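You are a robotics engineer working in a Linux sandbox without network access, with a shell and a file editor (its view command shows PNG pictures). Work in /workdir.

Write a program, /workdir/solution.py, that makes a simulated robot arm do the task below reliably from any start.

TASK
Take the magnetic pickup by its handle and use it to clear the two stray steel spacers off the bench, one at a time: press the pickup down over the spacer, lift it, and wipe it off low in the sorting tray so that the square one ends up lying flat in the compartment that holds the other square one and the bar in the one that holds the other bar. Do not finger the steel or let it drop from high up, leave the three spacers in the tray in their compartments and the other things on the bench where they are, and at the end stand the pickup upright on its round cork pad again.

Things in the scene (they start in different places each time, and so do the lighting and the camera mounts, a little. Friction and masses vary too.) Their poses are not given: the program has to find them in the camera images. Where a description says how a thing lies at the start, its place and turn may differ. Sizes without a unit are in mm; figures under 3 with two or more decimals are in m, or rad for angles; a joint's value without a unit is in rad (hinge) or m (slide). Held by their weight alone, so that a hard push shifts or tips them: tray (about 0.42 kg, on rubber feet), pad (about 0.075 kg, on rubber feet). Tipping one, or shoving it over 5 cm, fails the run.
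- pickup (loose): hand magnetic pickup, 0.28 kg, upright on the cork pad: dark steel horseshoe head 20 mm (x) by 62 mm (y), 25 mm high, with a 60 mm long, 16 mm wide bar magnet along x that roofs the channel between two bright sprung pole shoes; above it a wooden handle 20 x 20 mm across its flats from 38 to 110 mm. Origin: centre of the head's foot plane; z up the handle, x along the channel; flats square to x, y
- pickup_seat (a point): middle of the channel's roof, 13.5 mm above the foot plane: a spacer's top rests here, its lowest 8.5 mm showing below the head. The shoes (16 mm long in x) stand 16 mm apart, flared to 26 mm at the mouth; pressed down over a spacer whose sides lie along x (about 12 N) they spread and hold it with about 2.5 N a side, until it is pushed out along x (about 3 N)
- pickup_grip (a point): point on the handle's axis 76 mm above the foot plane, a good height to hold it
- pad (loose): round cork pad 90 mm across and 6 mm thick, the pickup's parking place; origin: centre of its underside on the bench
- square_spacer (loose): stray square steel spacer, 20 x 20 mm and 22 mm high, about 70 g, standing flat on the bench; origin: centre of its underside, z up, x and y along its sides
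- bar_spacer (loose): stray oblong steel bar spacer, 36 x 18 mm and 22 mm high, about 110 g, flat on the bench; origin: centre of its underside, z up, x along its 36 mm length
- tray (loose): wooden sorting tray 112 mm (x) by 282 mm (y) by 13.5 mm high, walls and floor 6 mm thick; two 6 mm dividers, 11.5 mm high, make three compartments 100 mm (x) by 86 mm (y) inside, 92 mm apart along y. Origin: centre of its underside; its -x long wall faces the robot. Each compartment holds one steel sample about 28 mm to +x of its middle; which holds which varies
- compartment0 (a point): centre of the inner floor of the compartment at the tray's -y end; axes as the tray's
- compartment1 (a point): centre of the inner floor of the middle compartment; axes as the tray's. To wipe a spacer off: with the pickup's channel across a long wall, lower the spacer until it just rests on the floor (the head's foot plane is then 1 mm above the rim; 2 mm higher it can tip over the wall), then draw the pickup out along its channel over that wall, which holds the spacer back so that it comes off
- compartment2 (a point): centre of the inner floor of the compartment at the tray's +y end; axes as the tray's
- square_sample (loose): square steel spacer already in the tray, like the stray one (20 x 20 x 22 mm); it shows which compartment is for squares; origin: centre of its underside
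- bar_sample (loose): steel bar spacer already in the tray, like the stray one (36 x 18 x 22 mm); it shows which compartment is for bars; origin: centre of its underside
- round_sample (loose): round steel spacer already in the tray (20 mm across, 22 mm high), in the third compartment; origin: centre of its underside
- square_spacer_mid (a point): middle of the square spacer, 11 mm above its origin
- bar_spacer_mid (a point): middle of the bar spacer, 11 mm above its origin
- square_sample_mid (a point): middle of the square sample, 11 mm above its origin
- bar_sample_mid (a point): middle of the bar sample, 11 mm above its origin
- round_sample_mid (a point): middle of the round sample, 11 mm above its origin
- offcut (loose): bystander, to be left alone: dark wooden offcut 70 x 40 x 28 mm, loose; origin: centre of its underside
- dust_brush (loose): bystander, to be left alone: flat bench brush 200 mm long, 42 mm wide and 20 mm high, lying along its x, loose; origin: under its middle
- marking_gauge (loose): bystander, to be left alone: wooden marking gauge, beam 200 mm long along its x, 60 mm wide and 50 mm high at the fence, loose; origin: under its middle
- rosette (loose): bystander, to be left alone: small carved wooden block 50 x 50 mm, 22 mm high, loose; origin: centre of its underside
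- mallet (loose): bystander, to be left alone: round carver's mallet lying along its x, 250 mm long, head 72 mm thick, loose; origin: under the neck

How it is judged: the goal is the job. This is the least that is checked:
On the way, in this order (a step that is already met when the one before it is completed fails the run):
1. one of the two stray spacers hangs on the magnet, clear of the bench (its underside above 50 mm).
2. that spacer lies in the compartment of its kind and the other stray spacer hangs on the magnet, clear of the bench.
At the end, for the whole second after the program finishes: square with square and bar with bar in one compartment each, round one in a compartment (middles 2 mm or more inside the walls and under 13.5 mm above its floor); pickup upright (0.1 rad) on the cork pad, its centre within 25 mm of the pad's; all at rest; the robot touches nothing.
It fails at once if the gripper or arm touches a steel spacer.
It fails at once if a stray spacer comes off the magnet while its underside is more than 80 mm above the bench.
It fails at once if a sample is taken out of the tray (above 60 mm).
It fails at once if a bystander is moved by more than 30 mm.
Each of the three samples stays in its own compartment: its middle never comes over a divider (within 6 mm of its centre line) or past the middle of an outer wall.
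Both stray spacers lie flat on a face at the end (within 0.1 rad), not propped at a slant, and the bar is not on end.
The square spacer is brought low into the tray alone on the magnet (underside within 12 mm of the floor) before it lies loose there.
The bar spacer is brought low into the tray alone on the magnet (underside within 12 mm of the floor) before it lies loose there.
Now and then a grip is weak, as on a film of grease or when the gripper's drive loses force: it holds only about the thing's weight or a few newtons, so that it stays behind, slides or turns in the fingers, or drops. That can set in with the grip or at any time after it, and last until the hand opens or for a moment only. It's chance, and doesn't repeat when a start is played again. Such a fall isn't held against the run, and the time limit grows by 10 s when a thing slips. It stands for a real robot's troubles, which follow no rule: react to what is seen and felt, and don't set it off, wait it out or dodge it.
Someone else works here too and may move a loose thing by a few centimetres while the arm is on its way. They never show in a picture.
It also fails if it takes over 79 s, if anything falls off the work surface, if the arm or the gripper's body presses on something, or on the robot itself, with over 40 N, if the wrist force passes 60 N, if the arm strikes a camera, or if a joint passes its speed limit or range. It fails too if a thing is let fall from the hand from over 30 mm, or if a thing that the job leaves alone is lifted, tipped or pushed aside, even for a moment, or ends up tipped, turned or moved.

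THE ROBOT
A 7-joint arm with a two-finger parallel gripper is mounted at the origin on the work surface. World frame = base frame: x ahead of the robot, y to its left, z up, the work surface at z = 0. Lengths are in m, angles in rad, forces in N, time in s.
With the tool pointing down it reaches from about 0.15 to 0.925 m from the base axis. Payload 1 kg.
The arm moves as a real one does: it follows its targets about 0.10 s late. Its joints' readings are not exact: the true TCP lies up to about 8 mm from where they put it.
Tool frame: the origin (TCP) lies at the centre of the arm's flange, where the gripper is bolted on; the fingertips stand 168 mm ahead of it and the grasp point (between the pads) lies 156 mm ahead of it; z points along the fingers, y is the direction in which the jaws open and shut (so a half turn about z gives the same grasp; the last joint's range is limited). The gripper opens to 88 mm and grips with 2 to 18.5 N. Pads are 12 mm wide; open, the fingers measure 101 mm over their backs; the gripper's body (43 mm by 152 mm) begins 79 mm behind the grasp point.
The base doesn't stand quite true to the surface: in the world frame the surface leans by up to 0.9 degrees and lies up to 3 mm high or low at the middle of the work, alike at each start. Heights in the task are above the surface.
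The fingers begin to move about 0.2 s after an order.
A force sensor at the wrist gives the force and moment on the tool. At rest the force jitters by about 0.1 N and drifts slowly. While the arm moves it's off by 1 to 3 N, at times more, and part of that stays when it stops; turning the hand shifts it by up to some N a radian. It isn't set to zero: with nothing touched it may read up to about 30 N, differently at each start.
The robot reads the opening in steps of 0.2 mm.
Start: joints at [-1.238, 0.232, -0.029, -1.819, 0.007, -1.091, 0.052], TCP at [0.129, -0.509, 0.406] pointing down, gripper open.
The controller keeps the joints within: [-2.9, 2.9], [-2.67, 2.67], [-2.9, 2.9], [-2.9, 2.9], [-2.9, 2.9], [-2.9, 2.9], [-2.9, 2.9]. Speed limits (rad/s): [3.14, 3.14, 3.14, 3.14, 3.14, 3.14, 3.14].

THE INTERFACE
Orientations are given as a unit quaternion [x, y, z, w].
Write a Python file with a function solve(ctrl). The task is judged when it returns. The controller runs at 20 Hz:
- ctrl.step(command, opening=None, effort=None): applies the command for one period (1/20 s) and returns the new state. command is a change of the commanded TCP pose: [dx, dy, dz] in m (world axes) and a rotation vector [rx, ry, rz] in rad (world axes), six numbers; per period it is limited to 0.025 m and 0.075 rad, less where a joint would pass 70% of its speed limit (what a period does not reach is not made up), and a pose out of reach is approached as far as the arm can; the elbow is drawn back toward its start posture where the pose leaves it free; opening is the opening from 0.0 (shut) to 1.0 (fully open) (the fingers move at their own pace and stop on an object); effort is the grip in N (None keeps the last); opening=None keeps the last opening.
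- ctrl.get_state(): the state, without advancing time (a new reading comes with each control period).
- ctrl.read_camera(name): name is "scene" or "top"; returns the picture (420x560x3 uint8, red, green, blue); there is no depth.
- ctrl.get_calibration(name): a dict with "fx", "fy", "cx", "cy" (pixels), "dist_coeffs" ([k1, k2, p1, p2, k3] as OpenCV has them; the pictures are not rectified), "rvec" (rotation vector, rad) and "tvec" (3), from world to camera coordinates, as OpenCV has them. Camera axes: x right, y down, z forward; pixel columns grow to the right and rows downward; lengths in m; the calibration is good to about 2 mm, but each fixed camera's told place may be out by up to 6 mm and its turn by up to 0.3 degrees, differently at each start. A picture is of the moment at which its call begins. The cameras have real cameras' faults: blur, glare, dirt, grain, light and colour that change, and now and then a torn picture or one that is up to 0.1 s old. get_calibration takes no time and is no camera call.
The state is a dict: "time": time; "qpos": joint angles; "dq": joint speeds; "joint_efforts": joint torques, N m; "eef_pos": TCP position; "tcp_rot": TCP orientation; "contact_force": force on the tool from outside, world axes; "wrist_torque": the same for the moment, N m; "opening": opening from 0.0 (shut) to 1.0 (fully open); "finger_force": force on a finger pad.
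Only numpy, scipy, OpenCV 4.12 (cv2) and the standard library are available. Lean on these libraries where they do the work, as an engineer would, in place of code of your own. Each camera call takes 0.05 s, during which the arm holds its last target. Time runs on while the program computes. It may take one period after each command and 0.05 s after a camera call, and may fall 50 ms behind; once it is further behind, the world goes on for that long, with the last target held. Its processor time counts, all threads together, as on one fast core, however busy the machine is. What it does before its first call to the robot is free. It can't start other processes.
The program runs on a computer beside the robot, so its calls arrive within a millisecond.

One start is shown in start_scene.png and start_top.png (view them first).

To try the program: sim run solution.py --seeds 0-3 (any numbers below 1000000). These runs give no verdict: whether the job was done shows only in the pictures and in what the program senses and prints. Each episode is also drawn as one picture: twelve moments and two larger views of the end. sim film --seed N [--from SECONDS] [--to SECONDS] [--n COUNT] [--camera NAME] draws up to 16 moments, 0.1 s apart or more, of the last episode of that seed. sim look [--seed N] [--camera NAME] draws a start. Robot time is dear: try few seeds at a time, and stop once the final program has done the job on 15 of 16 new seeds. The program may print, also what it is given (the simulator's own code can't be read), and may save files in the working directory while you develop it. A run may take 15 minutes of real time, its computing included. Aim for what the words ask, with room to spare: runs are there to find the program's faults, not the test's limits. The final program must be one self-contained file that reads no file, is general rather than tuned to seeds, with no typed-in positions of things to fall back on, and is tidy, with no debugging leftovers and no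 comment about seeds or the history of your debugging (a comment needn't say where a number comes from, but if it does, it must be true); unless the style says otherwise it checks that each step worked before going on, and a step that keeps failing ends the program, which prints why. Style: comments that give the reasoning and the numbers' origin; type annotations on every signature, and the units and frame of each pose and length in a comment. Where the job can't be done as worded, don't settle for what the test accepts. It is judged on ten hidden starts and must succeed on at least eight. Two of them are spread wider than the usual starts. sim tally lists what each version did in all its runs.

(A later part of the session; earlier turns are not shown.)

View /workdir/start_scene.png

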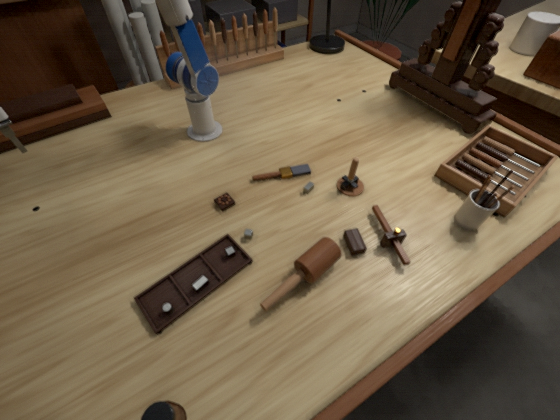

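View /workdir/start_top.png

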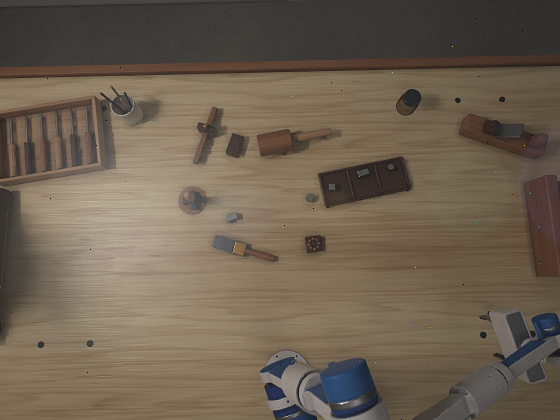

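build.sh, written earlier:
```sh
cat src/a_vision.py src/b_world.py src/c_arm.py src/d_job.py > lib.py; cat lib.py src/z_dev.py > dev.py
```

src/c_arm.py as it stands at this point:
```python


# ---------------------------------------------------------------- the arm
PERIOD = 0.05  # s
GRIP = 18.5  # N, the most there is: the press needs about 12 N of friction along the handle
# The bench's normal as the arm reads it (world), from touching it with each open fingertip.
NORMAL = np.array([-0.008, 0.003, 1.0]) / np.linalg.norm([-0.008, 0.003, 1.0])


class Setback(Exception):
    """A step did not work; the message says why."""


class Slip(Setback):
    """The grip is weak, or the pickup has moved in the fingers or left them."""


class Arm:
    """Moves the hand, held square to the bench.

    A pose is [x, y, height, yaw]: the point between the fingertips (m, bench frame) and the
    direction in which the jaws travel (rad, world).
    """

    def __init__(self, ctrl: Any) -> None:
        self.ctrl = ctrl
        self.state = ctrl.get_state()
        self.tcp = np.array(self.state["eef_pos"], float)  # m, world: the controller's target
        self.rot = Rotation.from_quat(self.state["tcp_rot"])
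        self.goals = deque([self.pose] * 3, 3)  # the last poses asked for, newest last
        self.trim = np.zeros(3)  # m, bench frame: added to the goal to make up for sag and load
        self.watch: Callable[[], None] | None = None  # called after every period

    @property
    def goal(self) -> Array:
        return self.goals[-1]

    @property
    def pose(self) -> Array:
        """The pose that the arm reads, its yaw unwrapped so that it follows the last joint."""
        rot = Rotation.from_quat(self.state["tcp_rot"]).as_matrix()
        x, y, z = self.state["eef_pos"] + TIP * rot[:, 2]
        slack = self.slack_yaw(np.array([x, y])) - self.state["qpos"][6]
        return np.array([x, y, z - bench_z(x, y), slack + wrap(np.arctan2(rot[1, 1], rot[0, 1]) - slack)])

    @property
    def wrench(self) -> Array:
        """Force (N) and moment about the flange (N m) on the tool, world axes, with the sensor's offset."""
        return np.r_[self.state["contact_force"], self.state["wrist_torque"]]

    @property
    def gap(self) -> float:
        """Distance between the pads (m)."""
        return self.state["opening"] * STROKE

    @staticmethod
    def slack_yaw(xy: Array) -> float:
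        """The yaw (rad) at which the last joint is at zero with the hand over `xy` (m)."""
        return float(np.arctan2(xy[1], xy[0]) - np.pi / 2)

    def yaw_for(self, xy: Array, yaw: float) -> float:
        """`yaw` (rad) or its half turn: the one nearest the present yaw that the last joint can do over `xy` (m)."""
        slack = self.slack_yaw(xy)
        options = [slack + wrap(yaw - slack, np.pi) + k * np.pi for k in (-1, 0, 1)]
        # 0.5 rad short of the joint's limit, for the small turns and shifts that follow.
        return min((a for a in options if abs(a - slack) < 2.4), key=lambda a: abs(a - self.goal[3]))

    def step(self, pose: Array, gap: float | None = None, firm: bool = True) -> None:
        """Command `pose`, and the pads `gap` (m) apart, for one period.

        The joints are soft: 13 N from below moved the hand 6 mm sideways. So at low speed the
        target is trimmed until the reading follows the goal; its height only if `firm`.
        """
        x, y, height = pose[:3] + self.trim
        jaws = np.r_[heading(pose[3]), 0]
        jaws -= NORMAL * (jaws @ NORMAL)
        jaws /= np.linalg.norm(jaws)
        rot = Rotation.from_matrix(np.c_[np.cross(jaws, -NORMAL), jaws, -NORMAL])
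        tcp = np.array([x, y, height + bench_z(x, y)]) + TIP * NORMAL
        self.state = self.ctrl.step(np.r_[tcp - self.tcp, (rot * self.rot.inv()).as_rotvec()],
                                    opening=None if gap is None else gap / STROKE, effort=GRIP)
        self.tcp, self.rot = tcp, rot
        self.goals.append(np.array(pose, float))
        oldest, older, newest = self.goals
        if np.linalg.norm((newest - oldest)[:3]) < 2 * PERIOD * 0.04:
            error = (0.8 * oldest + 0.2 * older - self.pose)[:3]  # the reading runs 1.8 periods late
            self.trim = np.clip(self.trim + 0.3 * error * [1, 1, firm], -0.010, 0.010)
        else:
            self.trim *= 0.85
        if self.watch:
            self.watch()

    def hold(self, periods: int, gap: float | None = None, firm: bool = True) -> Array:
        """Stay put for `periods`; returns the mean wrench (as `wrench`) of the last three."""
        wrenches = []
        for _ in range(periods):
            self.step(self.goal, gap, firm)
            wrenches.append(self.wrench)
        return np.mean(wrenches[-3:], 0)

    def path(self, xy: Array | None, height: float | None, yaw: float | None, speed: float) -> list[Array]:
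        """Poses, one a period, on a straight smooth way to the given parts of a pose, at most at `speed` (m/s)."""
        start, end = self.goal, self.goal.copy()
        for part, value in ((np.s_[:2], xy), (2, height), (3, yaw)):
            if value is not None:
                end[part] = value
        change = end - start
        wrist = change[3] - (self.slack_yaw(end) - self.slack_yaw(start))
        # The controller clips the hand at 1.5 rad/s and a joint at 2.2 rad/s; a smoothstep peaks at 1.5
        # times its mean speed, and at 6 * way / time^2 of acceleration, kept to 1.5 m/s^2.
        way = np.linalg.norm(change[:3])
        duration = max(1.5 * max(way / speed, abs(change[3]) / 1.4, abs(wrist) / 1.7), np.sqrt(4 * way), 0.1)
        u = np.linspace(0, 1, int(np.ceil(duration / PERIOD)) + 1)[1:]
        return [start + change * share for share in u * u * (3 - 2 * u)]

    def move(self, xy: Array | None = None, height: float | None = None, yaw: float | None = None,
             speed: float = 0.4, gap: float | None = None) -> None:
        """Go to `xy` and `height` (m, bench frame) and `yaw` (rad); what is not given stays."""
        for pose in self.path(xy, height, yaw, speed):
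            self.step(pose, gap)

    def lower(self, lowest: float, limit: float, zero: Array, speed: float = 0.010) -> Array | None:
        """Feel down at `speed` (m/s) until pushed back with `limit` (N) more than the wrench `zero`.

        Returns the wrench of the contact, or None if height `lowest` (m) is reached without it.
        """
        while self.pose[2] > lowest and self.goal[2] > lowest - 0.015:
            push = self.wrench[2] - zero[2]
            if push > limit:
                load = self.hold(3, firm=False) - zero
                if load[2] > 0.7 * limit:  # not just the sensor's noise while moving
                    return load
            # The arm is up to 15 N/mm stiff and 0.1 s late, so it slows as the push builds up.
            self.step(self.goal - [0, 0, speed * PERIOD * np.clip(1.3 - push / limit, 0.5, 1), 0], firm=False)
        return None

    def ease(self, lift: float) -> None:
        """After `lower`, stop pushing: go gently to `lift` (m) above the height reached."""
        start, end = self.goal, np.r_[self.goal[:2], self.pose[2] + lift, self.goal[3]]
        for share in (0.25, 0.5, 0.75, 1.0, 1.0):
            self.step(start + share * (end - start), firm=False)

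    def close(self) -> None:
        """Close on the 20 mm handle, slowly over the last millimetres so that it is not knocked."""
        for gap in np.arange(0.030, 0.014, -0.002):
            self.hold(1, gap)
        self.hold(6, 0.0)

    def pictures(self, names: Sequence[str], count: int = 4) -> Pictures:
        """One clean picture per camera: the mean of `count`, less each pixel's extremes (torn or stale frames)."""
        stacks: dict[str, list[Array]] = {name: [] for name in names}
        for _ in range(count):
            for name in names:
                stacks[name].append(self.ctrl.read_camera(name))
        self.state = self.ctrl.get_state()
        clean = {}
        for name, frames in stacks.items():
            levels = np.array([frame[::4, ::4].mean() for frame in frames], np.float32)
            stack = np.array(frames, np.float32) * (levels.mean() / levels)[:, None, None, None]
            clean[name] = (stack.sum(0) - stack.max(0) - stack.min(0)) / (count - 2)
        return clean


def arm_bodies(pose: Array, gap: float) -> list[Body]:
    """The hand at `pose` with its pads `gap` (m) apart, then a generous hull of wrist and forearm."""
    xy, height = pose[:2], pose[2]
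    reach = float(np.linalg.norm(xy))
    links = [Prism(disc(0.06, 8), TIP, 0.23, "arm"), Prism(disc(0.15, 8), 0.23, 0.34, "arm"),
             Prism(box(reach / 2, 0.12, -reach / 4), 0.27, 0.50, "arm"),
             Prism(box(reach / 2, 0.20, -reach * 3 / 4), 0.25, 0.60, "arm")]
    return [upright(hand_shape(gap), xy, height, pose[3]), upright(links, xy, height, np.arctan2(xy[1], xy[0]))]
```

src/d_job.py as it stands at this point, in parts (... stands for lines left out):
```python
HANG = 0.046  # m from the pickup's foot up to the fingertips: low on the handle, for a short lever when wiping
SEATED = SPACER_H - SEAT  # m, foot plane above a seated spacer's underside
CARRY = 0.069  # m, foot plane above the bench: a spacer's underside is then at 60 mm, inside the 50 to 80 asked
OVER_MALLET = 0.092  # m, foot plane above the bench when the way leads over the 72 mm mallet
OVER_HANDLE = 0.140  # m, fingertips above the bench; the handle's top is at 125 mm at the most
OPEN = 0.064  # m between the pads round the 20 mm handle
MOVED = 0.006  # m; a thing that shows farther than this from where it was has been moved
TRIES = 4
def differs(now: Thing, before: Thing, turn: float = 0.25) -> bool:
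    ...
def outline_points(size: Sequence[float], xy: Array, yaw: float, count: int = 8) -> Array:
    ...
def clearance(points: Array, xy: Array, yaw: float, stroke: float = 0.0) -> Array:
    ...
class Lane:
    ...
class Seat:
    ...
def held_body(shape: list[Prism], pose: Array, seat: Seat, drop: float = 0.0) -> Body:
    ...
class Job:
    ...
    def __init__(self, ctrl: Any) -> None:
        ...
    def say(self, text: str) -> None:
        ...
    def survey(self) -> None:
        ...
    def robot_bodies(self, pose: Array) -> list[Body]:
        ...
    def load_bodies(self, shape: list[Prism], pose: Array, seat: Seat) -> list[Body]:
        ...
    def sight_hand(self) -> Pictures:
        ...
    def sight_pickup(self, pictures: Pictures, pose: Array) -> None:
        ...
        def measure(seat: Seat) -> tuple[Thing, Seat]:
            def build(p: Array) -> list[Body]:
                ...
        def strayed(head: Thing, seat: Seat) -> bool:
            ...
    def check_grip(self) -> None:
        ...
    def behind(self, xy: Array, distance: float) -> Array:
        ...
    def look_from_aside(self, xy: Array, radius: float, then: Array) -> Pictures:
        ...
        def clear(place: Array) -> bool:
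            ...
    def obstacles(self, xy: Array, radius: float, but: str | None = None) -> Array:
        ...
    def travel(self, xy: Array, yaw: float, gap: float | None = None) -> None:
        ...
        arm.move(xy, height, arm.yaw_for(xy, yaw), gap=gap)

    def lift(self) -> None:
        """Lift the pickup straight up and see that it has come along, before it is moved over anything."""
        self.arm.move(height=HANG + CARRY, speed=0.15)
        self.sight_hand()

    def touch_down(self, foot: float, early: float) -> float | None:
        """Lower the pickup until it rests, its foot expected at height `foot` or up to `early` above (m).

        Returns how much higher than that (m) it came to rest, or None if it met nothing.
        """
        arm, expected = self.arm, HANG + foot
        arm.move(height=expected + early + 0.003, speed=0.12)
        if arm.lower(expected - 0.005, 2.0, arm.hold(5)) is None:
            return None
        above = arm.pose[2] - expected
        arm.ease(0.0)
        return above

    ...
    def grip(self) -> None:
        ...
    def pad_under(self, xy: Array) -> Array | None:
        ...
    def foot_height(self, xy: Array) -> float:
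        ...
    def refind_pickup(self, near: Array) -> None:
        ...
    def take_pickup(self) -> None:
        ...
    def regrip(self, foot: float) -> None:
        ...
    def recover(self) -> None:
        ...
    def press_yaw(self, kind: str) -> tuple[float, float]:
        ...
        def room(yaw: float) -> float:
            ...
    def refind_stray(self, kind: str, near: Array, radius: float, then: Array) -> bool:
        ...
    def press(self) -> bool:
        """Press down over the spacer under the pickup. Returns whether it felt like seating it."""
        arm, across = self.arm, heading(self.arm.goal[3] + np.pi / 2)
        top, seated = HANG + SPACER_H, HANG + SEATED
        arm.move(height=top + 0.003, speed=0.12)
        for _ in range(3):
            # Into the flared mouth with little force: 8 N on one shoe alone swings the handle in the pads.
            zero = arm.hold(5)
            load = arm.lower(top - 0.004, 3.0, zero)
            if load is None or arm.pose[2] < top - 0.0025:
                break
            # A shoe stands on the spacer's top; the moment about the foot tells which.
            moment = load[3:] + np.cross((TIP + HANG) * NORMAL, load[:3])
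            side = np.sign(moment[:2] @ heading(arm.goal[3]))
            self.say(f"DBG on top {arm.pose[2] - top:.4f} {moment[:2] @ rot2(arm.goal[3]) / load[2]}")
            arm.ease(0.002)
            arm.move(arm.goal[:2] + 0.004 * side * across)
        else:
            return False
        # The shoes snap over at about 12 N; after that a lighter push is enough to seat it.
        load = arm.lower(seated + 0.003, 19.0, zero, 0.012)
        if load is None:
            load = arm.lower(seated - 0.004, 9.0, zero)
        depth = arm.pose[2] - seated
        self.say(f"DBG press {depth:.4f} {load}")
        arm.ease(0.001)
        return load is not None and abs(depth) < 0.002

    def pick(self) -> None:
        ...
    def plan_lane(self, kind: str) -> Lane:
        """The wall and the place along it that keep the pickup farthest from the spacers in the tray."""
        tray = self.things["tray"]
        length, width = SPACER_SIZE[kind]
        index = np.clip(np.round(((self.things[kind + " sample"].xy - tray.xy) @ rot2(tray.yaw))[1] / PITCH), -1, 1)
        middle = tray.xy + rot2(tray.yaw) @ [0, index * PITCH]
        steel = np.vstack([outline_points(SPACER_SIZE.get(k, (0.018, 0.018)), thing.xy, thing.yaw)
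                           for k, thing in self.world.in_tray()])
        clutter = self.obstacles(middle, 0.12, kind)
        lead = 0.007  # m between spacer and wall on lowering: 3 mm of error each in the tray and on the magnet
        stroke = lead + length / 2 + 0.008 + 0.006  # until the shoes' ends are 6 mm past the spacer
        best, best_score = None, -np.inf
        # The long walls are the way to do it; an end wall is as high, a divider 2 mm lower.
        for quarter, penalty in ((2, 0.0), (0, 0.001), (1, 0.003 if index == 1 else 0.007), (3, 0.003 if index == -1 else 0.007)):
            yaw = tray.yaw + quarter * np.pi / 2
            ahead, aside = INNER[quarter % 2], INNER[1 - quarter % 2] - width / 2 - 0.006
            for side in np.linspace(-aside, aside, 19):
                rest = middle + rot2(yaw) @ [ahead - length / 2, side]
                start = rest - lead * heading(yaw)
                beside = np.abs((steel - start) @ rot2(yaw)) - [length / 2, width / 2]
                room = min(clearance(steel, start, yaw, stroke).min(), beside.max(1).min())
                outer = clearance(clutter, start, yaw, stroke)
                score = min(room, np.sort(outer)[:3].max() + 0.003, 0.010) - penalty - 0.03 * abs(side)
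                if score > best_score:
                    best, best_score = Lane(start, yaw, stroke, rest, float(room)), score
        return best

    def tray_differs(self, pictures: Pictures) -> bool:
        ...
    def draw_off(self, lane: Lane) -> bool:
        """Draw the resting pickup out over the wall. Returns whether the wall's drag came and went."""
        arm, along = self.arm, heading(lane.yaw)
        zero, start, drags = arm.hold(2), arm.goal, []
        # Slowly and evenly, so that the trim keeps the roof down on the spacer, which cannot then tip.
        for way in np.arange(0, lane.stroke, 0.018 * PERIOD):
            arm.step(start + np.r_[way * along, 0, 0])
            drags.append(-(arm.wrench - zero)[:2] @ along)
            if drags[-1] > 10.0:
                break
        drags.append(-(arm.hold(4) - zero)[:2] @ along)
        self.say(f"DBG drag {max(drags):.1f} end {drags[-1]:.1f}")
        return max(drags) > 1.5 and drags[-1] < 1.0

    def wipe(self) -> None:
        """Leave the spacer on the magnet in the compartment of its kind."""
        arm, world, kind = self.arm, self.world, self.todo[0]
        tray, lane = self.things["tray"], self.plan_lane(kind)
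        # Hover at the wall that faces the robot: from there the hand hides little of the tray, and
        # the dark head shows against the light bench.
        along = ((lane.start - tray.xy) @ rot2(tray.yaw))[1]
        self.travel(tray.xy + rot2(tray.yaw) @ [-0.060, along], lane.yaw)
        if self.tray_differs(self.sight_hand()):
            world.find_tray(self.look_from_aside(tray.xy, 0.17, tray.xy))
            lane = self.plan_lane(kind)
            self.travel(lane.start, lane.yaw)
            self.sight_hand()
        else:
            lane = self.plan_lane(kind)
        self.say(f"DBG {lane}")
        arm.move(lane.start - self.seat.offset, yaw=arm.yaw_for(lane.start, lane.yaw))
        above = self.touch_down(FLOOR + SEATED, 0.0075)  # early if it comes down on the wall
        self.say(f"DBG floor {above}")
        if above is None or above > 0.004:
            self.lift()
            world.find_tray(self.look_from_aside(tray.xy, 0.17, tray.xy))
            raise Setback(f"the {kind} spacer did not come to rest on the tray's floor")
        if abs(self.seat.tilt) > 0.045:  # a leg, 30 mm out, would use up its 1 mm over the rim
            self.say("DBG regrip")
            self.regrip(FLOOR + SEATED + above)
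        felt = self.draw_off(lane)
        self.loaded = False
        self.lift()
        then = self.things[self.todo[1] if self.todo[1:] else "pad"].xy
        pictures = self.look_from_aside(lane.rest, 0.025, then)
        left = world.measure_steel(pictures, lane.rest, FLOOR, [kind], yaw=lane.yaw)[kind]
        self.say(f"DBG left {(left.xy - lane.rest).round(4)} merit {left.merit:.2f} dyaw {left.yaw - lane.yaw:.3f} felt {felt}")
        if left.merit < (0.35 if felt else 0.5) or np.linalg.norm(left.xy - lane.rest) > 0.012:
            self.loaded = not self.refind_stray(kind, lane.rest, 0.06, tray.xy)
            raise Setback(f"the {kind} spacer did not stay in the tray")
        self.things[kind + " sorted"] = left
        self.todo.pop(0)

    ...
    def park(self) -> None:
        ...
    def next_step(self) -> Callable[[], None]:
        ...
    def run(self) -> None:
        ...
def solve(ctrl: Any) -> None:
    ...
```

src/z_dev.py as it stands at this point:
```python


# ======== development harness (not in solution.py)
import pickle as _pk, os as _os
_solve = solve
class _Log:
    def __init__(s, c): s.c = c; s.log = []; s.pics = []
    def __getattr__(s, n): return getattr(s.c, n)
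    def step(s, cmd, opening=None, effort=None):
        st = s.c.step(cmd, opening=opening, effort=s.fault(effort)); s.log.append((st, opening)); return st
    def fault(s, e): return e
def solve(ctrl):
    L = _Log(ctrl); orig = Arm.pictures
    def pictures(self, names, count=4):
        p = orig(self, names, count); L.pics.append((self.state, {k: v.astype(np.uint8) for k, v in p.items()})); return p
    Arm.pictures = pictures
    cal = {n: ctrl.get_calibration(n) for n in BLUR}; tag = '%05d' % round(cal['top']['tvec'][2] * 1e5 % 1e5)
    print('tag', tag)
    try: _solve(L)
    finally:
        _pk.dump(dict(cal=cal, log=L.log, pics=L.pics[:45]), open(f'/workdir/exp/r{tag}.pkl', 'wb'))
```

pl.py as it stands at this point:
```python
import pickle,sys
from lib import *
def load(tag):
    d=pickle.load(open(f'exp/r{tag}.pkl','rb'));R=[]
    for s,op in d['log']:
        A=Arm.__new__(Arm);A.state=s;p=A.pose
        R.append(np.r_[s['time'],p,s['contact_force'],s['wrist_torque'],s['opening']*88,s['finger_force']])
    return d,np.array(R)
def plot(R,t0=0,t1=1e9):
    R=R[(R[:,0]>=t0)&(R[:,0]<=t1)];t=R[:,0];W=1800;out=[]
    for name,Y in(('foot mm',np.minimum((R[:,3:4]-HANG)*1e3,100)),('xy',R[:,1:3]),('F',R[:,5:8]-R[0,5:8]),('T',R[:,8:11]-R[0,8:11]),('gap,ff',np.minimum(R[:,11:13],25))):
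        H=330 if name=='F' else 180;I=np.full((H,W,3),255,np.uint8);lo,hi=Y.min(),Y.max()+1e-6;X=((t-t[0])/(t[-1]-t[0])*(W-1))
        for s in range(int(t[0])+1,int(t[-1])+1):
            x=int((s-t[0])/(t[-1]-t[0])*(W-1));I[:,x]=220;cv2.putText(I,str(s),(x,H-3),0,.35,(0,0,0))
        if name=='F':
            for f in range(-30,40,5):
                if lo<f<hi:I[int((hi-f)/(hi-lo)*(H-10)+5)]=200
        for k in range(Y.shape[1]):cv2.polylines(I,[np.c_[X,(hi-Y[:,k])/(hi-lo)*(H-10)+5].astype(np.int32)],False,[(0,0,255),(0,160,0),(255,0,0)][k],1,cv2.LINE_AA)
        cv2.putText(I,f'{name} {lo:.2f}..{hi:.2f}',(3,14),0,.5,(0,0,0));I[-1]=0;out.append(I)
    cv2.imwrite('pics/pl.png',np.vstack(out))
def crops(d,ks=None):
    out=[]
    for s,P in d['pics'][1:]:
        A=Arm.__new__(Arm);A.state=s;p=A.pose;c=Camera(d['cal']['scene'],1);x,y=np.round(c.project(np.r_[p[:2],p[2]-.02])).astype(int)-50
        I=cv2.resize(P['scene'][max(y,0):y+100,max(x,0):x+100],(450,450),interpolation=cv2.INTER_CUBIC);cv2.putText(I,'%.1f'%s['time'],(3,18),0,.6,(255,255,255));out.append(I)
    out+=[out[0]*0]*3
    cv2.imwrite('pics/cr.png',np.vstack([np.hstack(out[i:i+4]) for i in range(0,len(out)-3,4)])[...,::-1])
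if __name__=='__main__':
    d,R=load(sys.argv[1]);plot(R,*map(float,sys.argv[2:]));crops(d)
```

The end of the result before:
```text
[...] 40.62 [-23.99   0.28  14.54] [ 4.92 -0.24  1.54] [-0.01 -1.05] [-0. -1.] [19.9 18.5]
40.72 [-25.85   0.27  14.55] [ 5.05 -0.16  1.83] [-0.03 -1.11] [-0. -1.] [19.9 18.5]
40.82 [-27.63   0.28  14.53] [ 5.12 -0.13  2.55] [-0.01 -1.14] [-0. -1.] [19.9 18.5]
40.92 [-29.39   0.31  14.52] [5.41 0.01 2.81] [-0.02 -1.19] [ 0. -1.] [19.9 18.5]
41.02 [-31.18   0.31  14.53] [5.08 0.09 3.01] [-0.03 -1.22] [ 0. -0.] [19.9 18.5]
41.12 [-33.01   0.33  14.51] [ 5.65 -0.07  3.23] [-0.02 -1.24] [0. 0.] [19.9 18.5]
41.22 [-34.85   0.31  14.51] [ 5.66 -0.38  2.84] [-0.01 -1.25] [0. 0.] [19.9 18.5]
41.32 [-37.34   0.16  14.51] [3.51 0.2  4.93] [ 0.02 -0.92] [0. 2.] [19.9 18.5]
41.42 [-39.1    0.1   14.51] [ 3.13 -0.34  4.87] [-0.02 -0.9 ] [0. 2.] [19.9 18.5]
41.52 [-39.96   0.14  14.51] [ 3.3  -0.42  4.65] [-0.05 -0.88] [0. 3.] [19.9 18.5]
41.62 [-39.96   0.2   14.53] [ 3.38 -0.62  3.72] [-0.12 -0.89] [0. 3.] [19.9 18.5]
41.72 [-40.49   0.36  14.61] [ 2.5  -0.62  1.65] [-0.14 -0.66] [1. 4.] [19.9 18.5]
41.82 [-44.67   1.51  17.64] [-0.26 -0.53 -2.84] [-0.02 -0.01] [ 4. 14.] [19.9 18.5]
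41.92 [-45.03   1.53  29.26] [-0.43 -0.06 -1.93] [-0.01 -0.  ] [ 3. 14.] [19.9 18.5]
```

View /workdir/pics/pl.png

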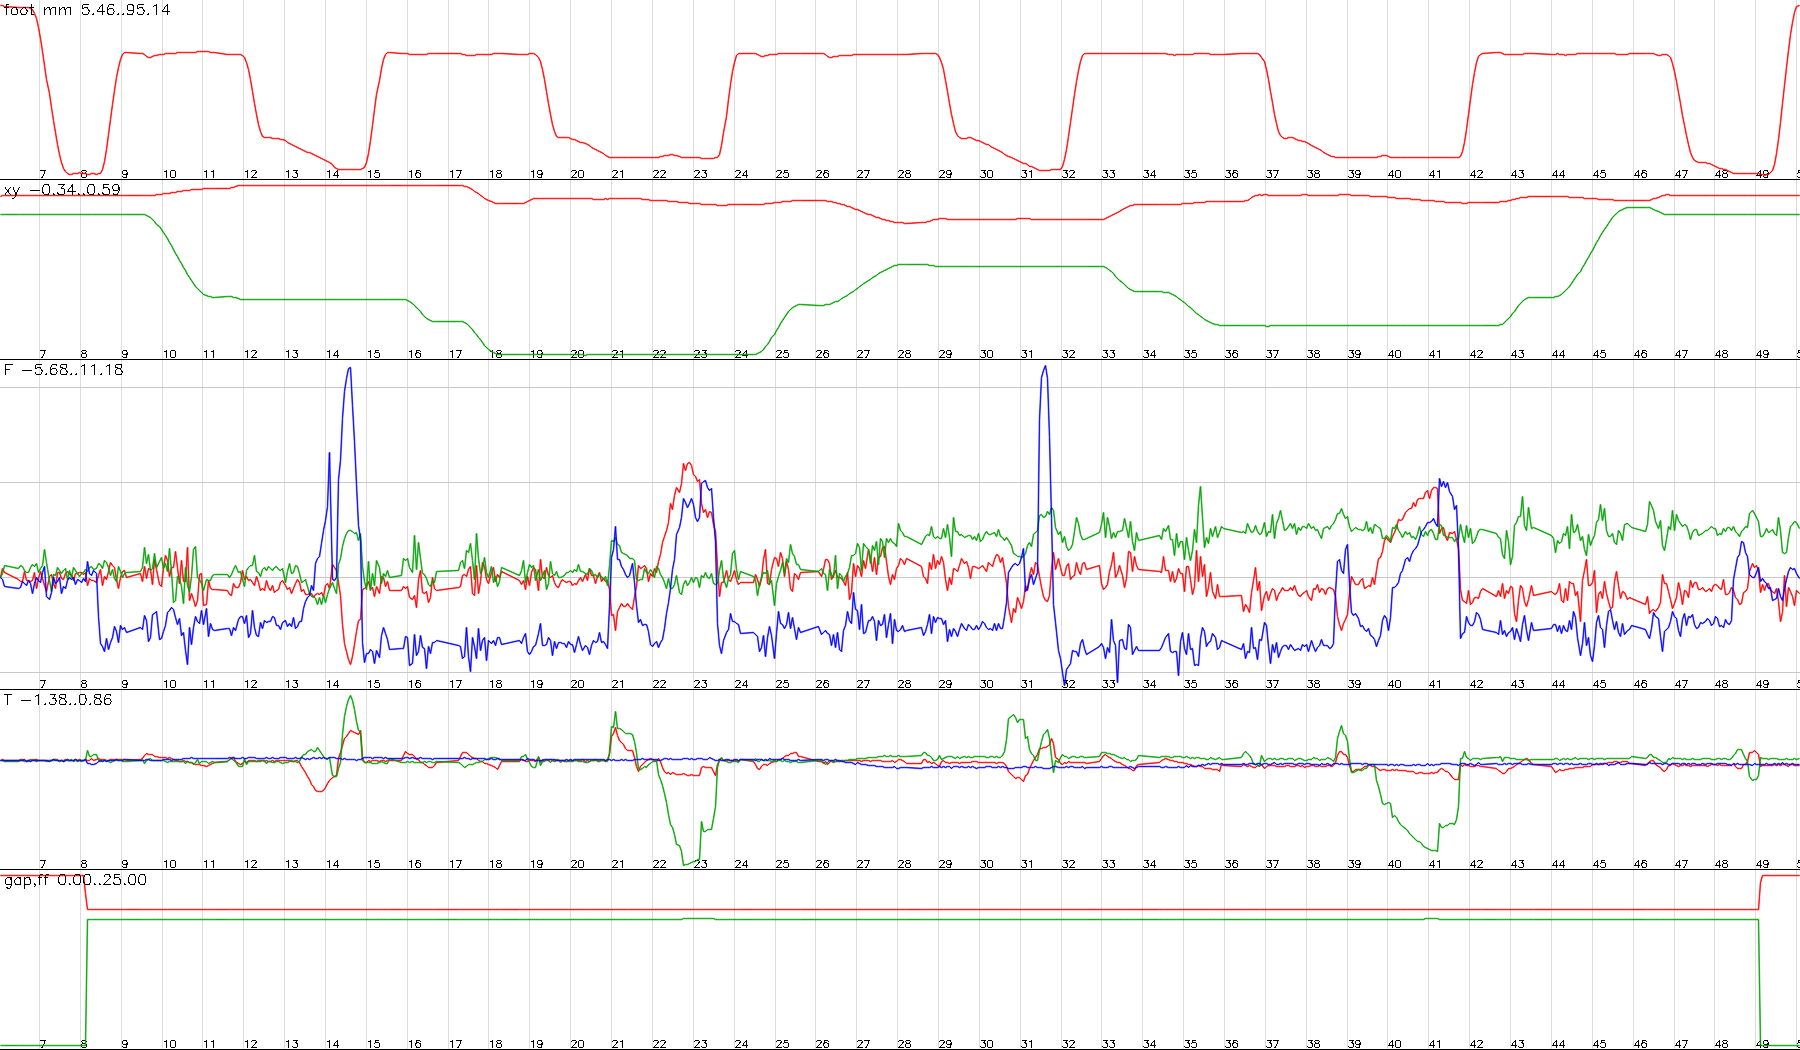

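```bash
cd /workdir; python3 - <<'E'
s=open('src/c_arm.py').read()
s=s.replace("deque([self.pose] * 3, 3)","deque([self.pose] * 5, 5)")
s=s.replace('''        oldest, older, newest = self.goals
        if np.linalg.norm((newest - oldest)[:3]) < 2 * PERIOD * 0.04:
            error = (0.8 * oldest + 0.2 * older - self.pose)[:3]  # the reading runs 1.8 periods late
            self.trim = np.clip(self.trim + 0.3 * error''','''        if np.abs(np.diff(self.goals, axis=0)[:, :3]).max() < 0.03 * PERIOD:
            error = (0.8 * self.goals[-3] + 0.2 * self.goals[-2] - self.pose)[:3]  # the reading is 1.8 periods late
            self.trim = np.clip(self.trim + 0.22 * error''')
s=s.replace("speed: float = 0.010) -> Array | None:","speed: float = 0.010, give: float = 0.0) -> Array | None:")
s=s.replace('''        Returns the wrench of the contact,''','''        Across the jaws the hand gives way by `give` (m per N m and period) to the moment at the wrist,
        which shows a sideways push far better than the noisy force does.
        Returns the wrench of the contact,''')
s=s.replace('''            self.step(self.goal - [0, 0, speed * PERIOD * np.clip(1.3 - push / limit, 0.5, 1), 0], firm=False)
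''','''            down = speed * PERIOD * np.clip(1.3 - push / limit, 0.5, 1)
            moment = np.clip((self.wrench - zero)[3:5] @ heading(self.goal[3]), -0.5, 0.5)
            self.step(self.goal + np.r_[give * moment * heading(self.goal[3] + np.pi / 2), -down, 0], firm=False)
''')
s=s.replace('''        for share in (0.25, 0.5, 0.75, 1.0, 1.0):
            self.step(start + share * (end - start), firm=False)
''','''        for share in (0.25, 0.5, 0.75, 1.0, 1.0, 1.0):
            self.step(start + share * (end - start), firm=False)
''')
open('src/c_arm.py','w').write(s)
s=open('src/d_job.py').read()
s=s.replace("arm.lower(top - 0.004, 3.0, zero)","arm.lower(top - 0.004, 3.0, zero, give=GIVE)").replace("19.0, zero, 0.012)","19.0, zero, 0.012, GIVE)").replace("9.0, zero)\n        depth","9.0, zero, give=GIVE)\n        depth")
s=s.replace("TRIES = 4","GIVE = 0.0008  # m per N m and period; lets the flared mouth steer the hand, well short of chatter\nTRIES = 4")
s=s.replace("0.008 + 0.006  # until the shoes' ends are 6 mm","0.008 + 0.008  # until the shoes' ends are 8 mm")
s=s.replace("foot: float, early: float) -> float | None:","foot: float, early: float, gap: float = 0.0) -> float | None:").replace("        arm.ease(0.0)\n        return above","        arm.ease(gap)\n        return above")
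s=s.replace("SEATED, 0.0075)  # early","SEATED, 0.0075, 0.0005)  # early")
s=s.replace("self.regrip(FLOOR + SEATED + above)","self.regrip(FLOOR + SEATED + above)\n            arm.move(height=arm.pose[2] + 0.0005)")
s=s.replace("zero, start, drags = arm.hold(2), arm.goal, []","zero, start, drags = arm.hold(4), arm.goal, []")
open('src/d_job.py','w').write(s)
s=open('src/z_dev.py').read()
s=s.replace("    Arm.pictures = pictures\n","    Arm.pictures = pictures\n    G = []; ostep = Arm.step\n    def step(self, pose, *a, **k):\n        G.append(np.r_[pose, self.trim]); ostep(self, pose, *a, **k)\n    Arm.step = step\n").replace("dict(cal=cal,","dict(cal=cal, goals=G,")
open('src/z_dev.py','w').write(s)
s=open('pl.py').read()
s=s.replace("    return d,np.array(R)","    R=np.array(R);G=np.array(d['goals'])[:len(R)];E=R[:,1:4]-(.8*np.roll(G,2,0)+.2*np.roll(G,1,0))[:,:3]\n    return d,np.c_[R,np.clip(E*1e3,-3,3),G[:,4:]*1e3]").replace("('xy',R[:,1:3])","('err',R[:,13:16]),('trim',R[:,16:19])")
open('pl.py','w').write(s)
E
sh build.sh; sim run dev.py --seeds 2-3 | cut -c1-210
```

```text
seed 2: ran (63.78 s, 7.13 s of it while the program computed)
  peaks (forces smoothed over 0.04 s; joint_speed as a share of its limit): {'wrist_N': 9.17, 'joint_speed': 0.39}; upsets: ['square_spacer was moved 19 mm at 7.0 s']
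  printed:
    tag 30987
      0.6 s  DBG tray [ 0.5638 -0.232 ] 2 merit 0.86
      0.6 s  DBG bar sample [ 0.5931 -0.3232] 82 merit 0.86
      0.6 s  DBG square sample [ 0.5664 -0.2489] 54 merit 0.75
      0.6 s  DBG round sample [ 0.5872 -0.1355] 1 merit 0.68
      0.6 s  DBG pickup [0.6353 0.26  ] 153 merit 0.79
      0.6 s  DBG pad [0.6377 0.258 ] 0 merit 0.79
      0.6 s  DBG bar [0.5066 0.005 ] -15 merit 0.66
      0.6 s  DBG square [0.4649 0.2555] 68 merit 0.71
      0.6 s  survey: done
      6.2 s  DBG hand shift [[1.62 0.03]] merit 0.81 [ 0.635  0.26   0.141 -0.476]
      6.2 s  DBG pickup now [-0.0008  0.0002] merit 0.86 dyaw -0.02
      9.2 s  DBG hand shift [[0.06 0.34]] merit 0.83 [ 0.633  0.257  0.116 -0.476]
      9.2 s  DBG seat [-2.   0.6] tilt 0.3 merit 0.76
      9.2 s  take_pickup: done
     10.6 s  DBG hand shift [[0.53 0.11]] merit 0.77 [ 0.447  0.267  0.116 -0.382]
     10.6 s  DBG seat [-4.  -1.1] tilt 1.1 merit 0.86
     10.6 s  DBG square now [ 0.0178 -0.0089] merit 0.81 dyaw -0.08 room 0.012
     12.0 s  DBG refind square [(array([ 0.01711723, -0.0088465 ]), 0.6744330233528265)]
     12.0 s  pick: the square spacer is not where it was
     13.4 s  DBG hand shift [[-0.15  0.05]] merit 0.77 [ 0.463  0.257  0.116 -0.341]
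     13.4 s  DBG seat [-4.4 -0.7] tilt 1.5 merit 0.84
     13.4 s  DBG square now [-0.0003  0.0005] merit 0.75 dyaw -0.10 room 0.012
     16.5 s  DBG press -0.0002 [-0.77686336 -1.24469421 11.20696175 -0.22059191  0.31360974 -0.02465063]
     17.7 s  DBG hand shift [[0.13 0.  ]] merit 0.76 [ 0.482  0.243  0.116 -0.341]
     17.7 s  DBG seat [-4.8 -0.7] tilt 1.9 merit 0.86
     19.2 s  DBG refind square []
     19.2 s  pick: done
     20.8 s  DBG hand shift [[2.15 0.28]] merit 0.63 [ 0.499 -0.222  0.116  0.041]
     20.8 s  DBG seat [-0.9 -2.3] tilt 2.6 merit 0.79
     20.8 s  DBG tray now [(array([-0.5,  0.8]), 0.88), (array([ 0.2, -0.2]), 0.95), (array([0., 0.]), 0.84), (array([-0.3, -0.1]), 0.84)]
     20.8 s  DBG Lane(start=array([ 0.52412714, -0.22640539]), yaw=np.float64(3.1820795748902255), stroke=0.033, rest=array([ 0.51713287, -0.22668873]), room=0.010569635334153058)
     23.8 s  DBG floor 0.0002543440692976684
     23.8 s  DBG regrip
     27.4 s  DBG drag 4.4 end 1.2
     28.3 s  DBG hand shift [[0.   0.09]] merit 0.67 [ 0.492 -0.228  0.116  0.04 ]
     28.3 s  DBG seat [-1.3 -0.1] tilt 0.6 merit 0.80
     29.9 s  DBG left [-0.0003  0.0003] merit 0.49 dyaw 0.041 felt False
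     30.6 s  DBG refind square []
     30.6 s  wipe: the square spacer did not stay in the tray
     32.0 s  DBG hand shift [[-0.09  0.1 ]] merit 0.68 [ 0.497 -0.227  0.116  0.04 ]
     32.0 s  DBG seat [-1.7  0.3] tilt 1.7 merit 0.80
     32.0 s  DBG tray now [(array([-0.4,  0.9]), 0.85), (array([ 0.2, -0.2]), 0.95), (array([ 0., -0.]), 0.84), (array([-0.4, -0. ]), 0.85)]
     32.0 s  DBG Lane(start=array([ 0.52399129, -0.2258778 ]), yaw=np.float64(3.1820795748902255), stroke=0.033, rest=array([ 0.51699703, -0.22616113]), room=0.010561761583805875)
     34.3 s  DBG floor 0.006594326834474085
     35.1 s  DBG hand shift [[0.45 0.2 ]] merit 0.69 [ 0.526 -0.226  0.116  0.04 ]
     35.1 s  DBG seat [-0.8 -0.5] tilt 0.5 merit 0.74
     39.2 s  wipe: the square spacer did not come to rest on the tray's floor
     41.0 s  DBG hand shift [[ 0.48 -0.37]] merit 0.68 [ 0.495 -0.219  0.115 -3.105]
     41.0 s  DBG seat [1.8 1. ] tilt -0.3 merit 0.80
     41.0 s  DBG tray now [(array([-0.2,  0.6]), 0.85), (array([ 0.3, -0. ]), 0.95), (array([-0.2, -0.2]), 0.83), (array([ 0.1, -1.7]), 0.36)]
     44.8 s  DBG hand shift [[0.06 0.81]] merit 0.72 [ 0.589 -0.216  0.115 -3.105]
     44.8 s  DBG seat [1.3 0.4] tilt -0.5 merit 0.76
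     44.8 s  DBG Lane(start=array([ 0.5898232 , -0.21570748]), yaw=np.float64(0.03744414597244205), stroke=0.033, rest=array([ 0.5968183 , -0.21544543]), room=0.01160146421830954)
     47.5 s  DBG floor None
     48.5 s  DBG hand shift [[-0.02 -0.07]] merit 0.74 [ 0.591 -0.216  0.116 -3.104]
     48.5 s  DBG seat [0.3 0.5] tilt 1.7 merit 0.77
     50.4 s  wipe: the square spacer did not come to rest on the tray's floor
     52.4 s  DBG hand shift [[ 0.17 -0.26]] merit 0.69 [ 0.496 -0.218  0.116 -3.102]
     52.4 s  DBG seat [ 1.2 -0.1] tilt -0.8 merit 0.79
     52.4 s  DBG tray now [(array([-0.5,  0.7]), 0.85), (array([0.1, 0. ]), 0.95), (array([0., 0.]), 0.83), (array([ 0.3, -0.6]), 0.35)]
     56.3 s  DBG hand shift [[0.14 0.48]] merit 0.71 [ 0.59  -0.214  0.115 -3.102]
     56.3 s  DBG seat [0.2 1.3] tilt 3.6 merit 0.74
     56.3 s  DBG Lane(start=array([ 0.58969493, -0.21497841]), yaw=np.float64(0.03829142769723332), stroke=0.033, rest=array([ 0.59668979, -0.21471044]), room=0.011624227238284428)
     59.0 s  DBG floor None
     60.0 s  DBG hand shift [[0.02 0.02]] merit 0.71 [ 0.59  -0.214  0.116 -3.103]
     60.0 s  DBG seat [0.3 1.1] tilt 1.8 merit 0.73
     61.8 s  wipe: the square spacer did not come to rest on the tray's floor
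     61.8 s  giving up: wipe failed 4 times
seed 3: ran (21.82 s, 3.12 s of it while the program computed)
  peaks (forces smoothed over 0.04 s; joint_speed as a share of its limit): {'wrist_N': 7.61, 'joint_speed': 0.52}; upsets: ['square_spacer was moved 25 mm at 11.3 s']
  printed:
    tag 32301
      0.6 s  DBG tray [ 0.4604 -0.1542] -9 merit 0.83
      0.6 s  DBG bar sample [ 0.4748 -0.2482] 69 merit 0.80
      0.6 s  DBG square sample [ 0.4756 -0.1623] 66 merit 0.81
      0.6 s  DBG round sample [ 0.5049 -0.0678] -19 merit 0.69
      0.6 s  DBG pickup [0.5229 0.4448] 2 merit 0.82
      0.6 s  DBG pad [0.5202 0.4479] 0 merit 0.82
      0.6 s  DBG square [ 0.6165 -0.0716] 23 merit 0.75
      0.6 s  DBG bar [0.5688 0.0622] 83 merit 0.75
      0.6 s  survey: done
      6.9 s  DBG hand shift [[ 0.08 -0.99]] merit 0.76 [ 0.523  0.444  0.141 -3.102]
      6.9 s  DBG pickup now [-0.0011  0.0018] merit 0.86 dyaw 0.15
      9.9 s  DBG hand shift [[0. 0.]] merit 0.76 [ 0.526  0.441  0.116 -3.102]
      9.9 s  DBG seat [-0.7 -0.4] tilt 4.3 merit 0.79
      9.9 s  take_pickup: done
     12.8 s  DBG hand shift [[1.42 1.36]] merit 0.79 [ 0.602 -0.065  0.116 -1.164]
     12.8 s  DBG seat [-1.6 -0.4] tilt 7.8 merit 0.57
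     12.8 s  DBG square now [-0.0073  0.0013] merit 0.42 dyaw -0.13 room 0.012
     14.3 s  DBG refind square [(array([-0.01246393,  0.02111219]), 0.738731843381772)]
     14.3 s  pick: the square spacer is not where it was
     15.6 s  DBG hand shift [[0.16 0.15]] merit 0.79 [ 0.585 -0.044  0.115 -1.151]
     15.6 s  DBG seat [-1.4 -1.6] tilt 5.6 merit 0.70
     15.6 s  DBG square now [ 0.0005 -0.0001] merit 0.73 dyaw -0.03 room 0.012
     18.8 s  DBG press -0.0001 [-2.05017349  0.1901202  10.05951636  0.06035369  0.52332009 -0.01498678]
     20.0 s  DBG hand shift [[ 0.15 -0.24]] merit 0.78 [ 0.604 -0.054  0.116 -1.151]
     20.0 s  DBG seat [-1.7  2.1] tilt 10.1 merit 0.65
     20.0 s  pick: the pickup has slid -8 mm and swung 3 degrees
     20.0 s  giving up: pick failed 4 times
seed 2 drawn, picture: /workdir/pics/film_11_2.png
seed 3 drawn, picture: /workdir/pics/film_11_3.png
2 run
```

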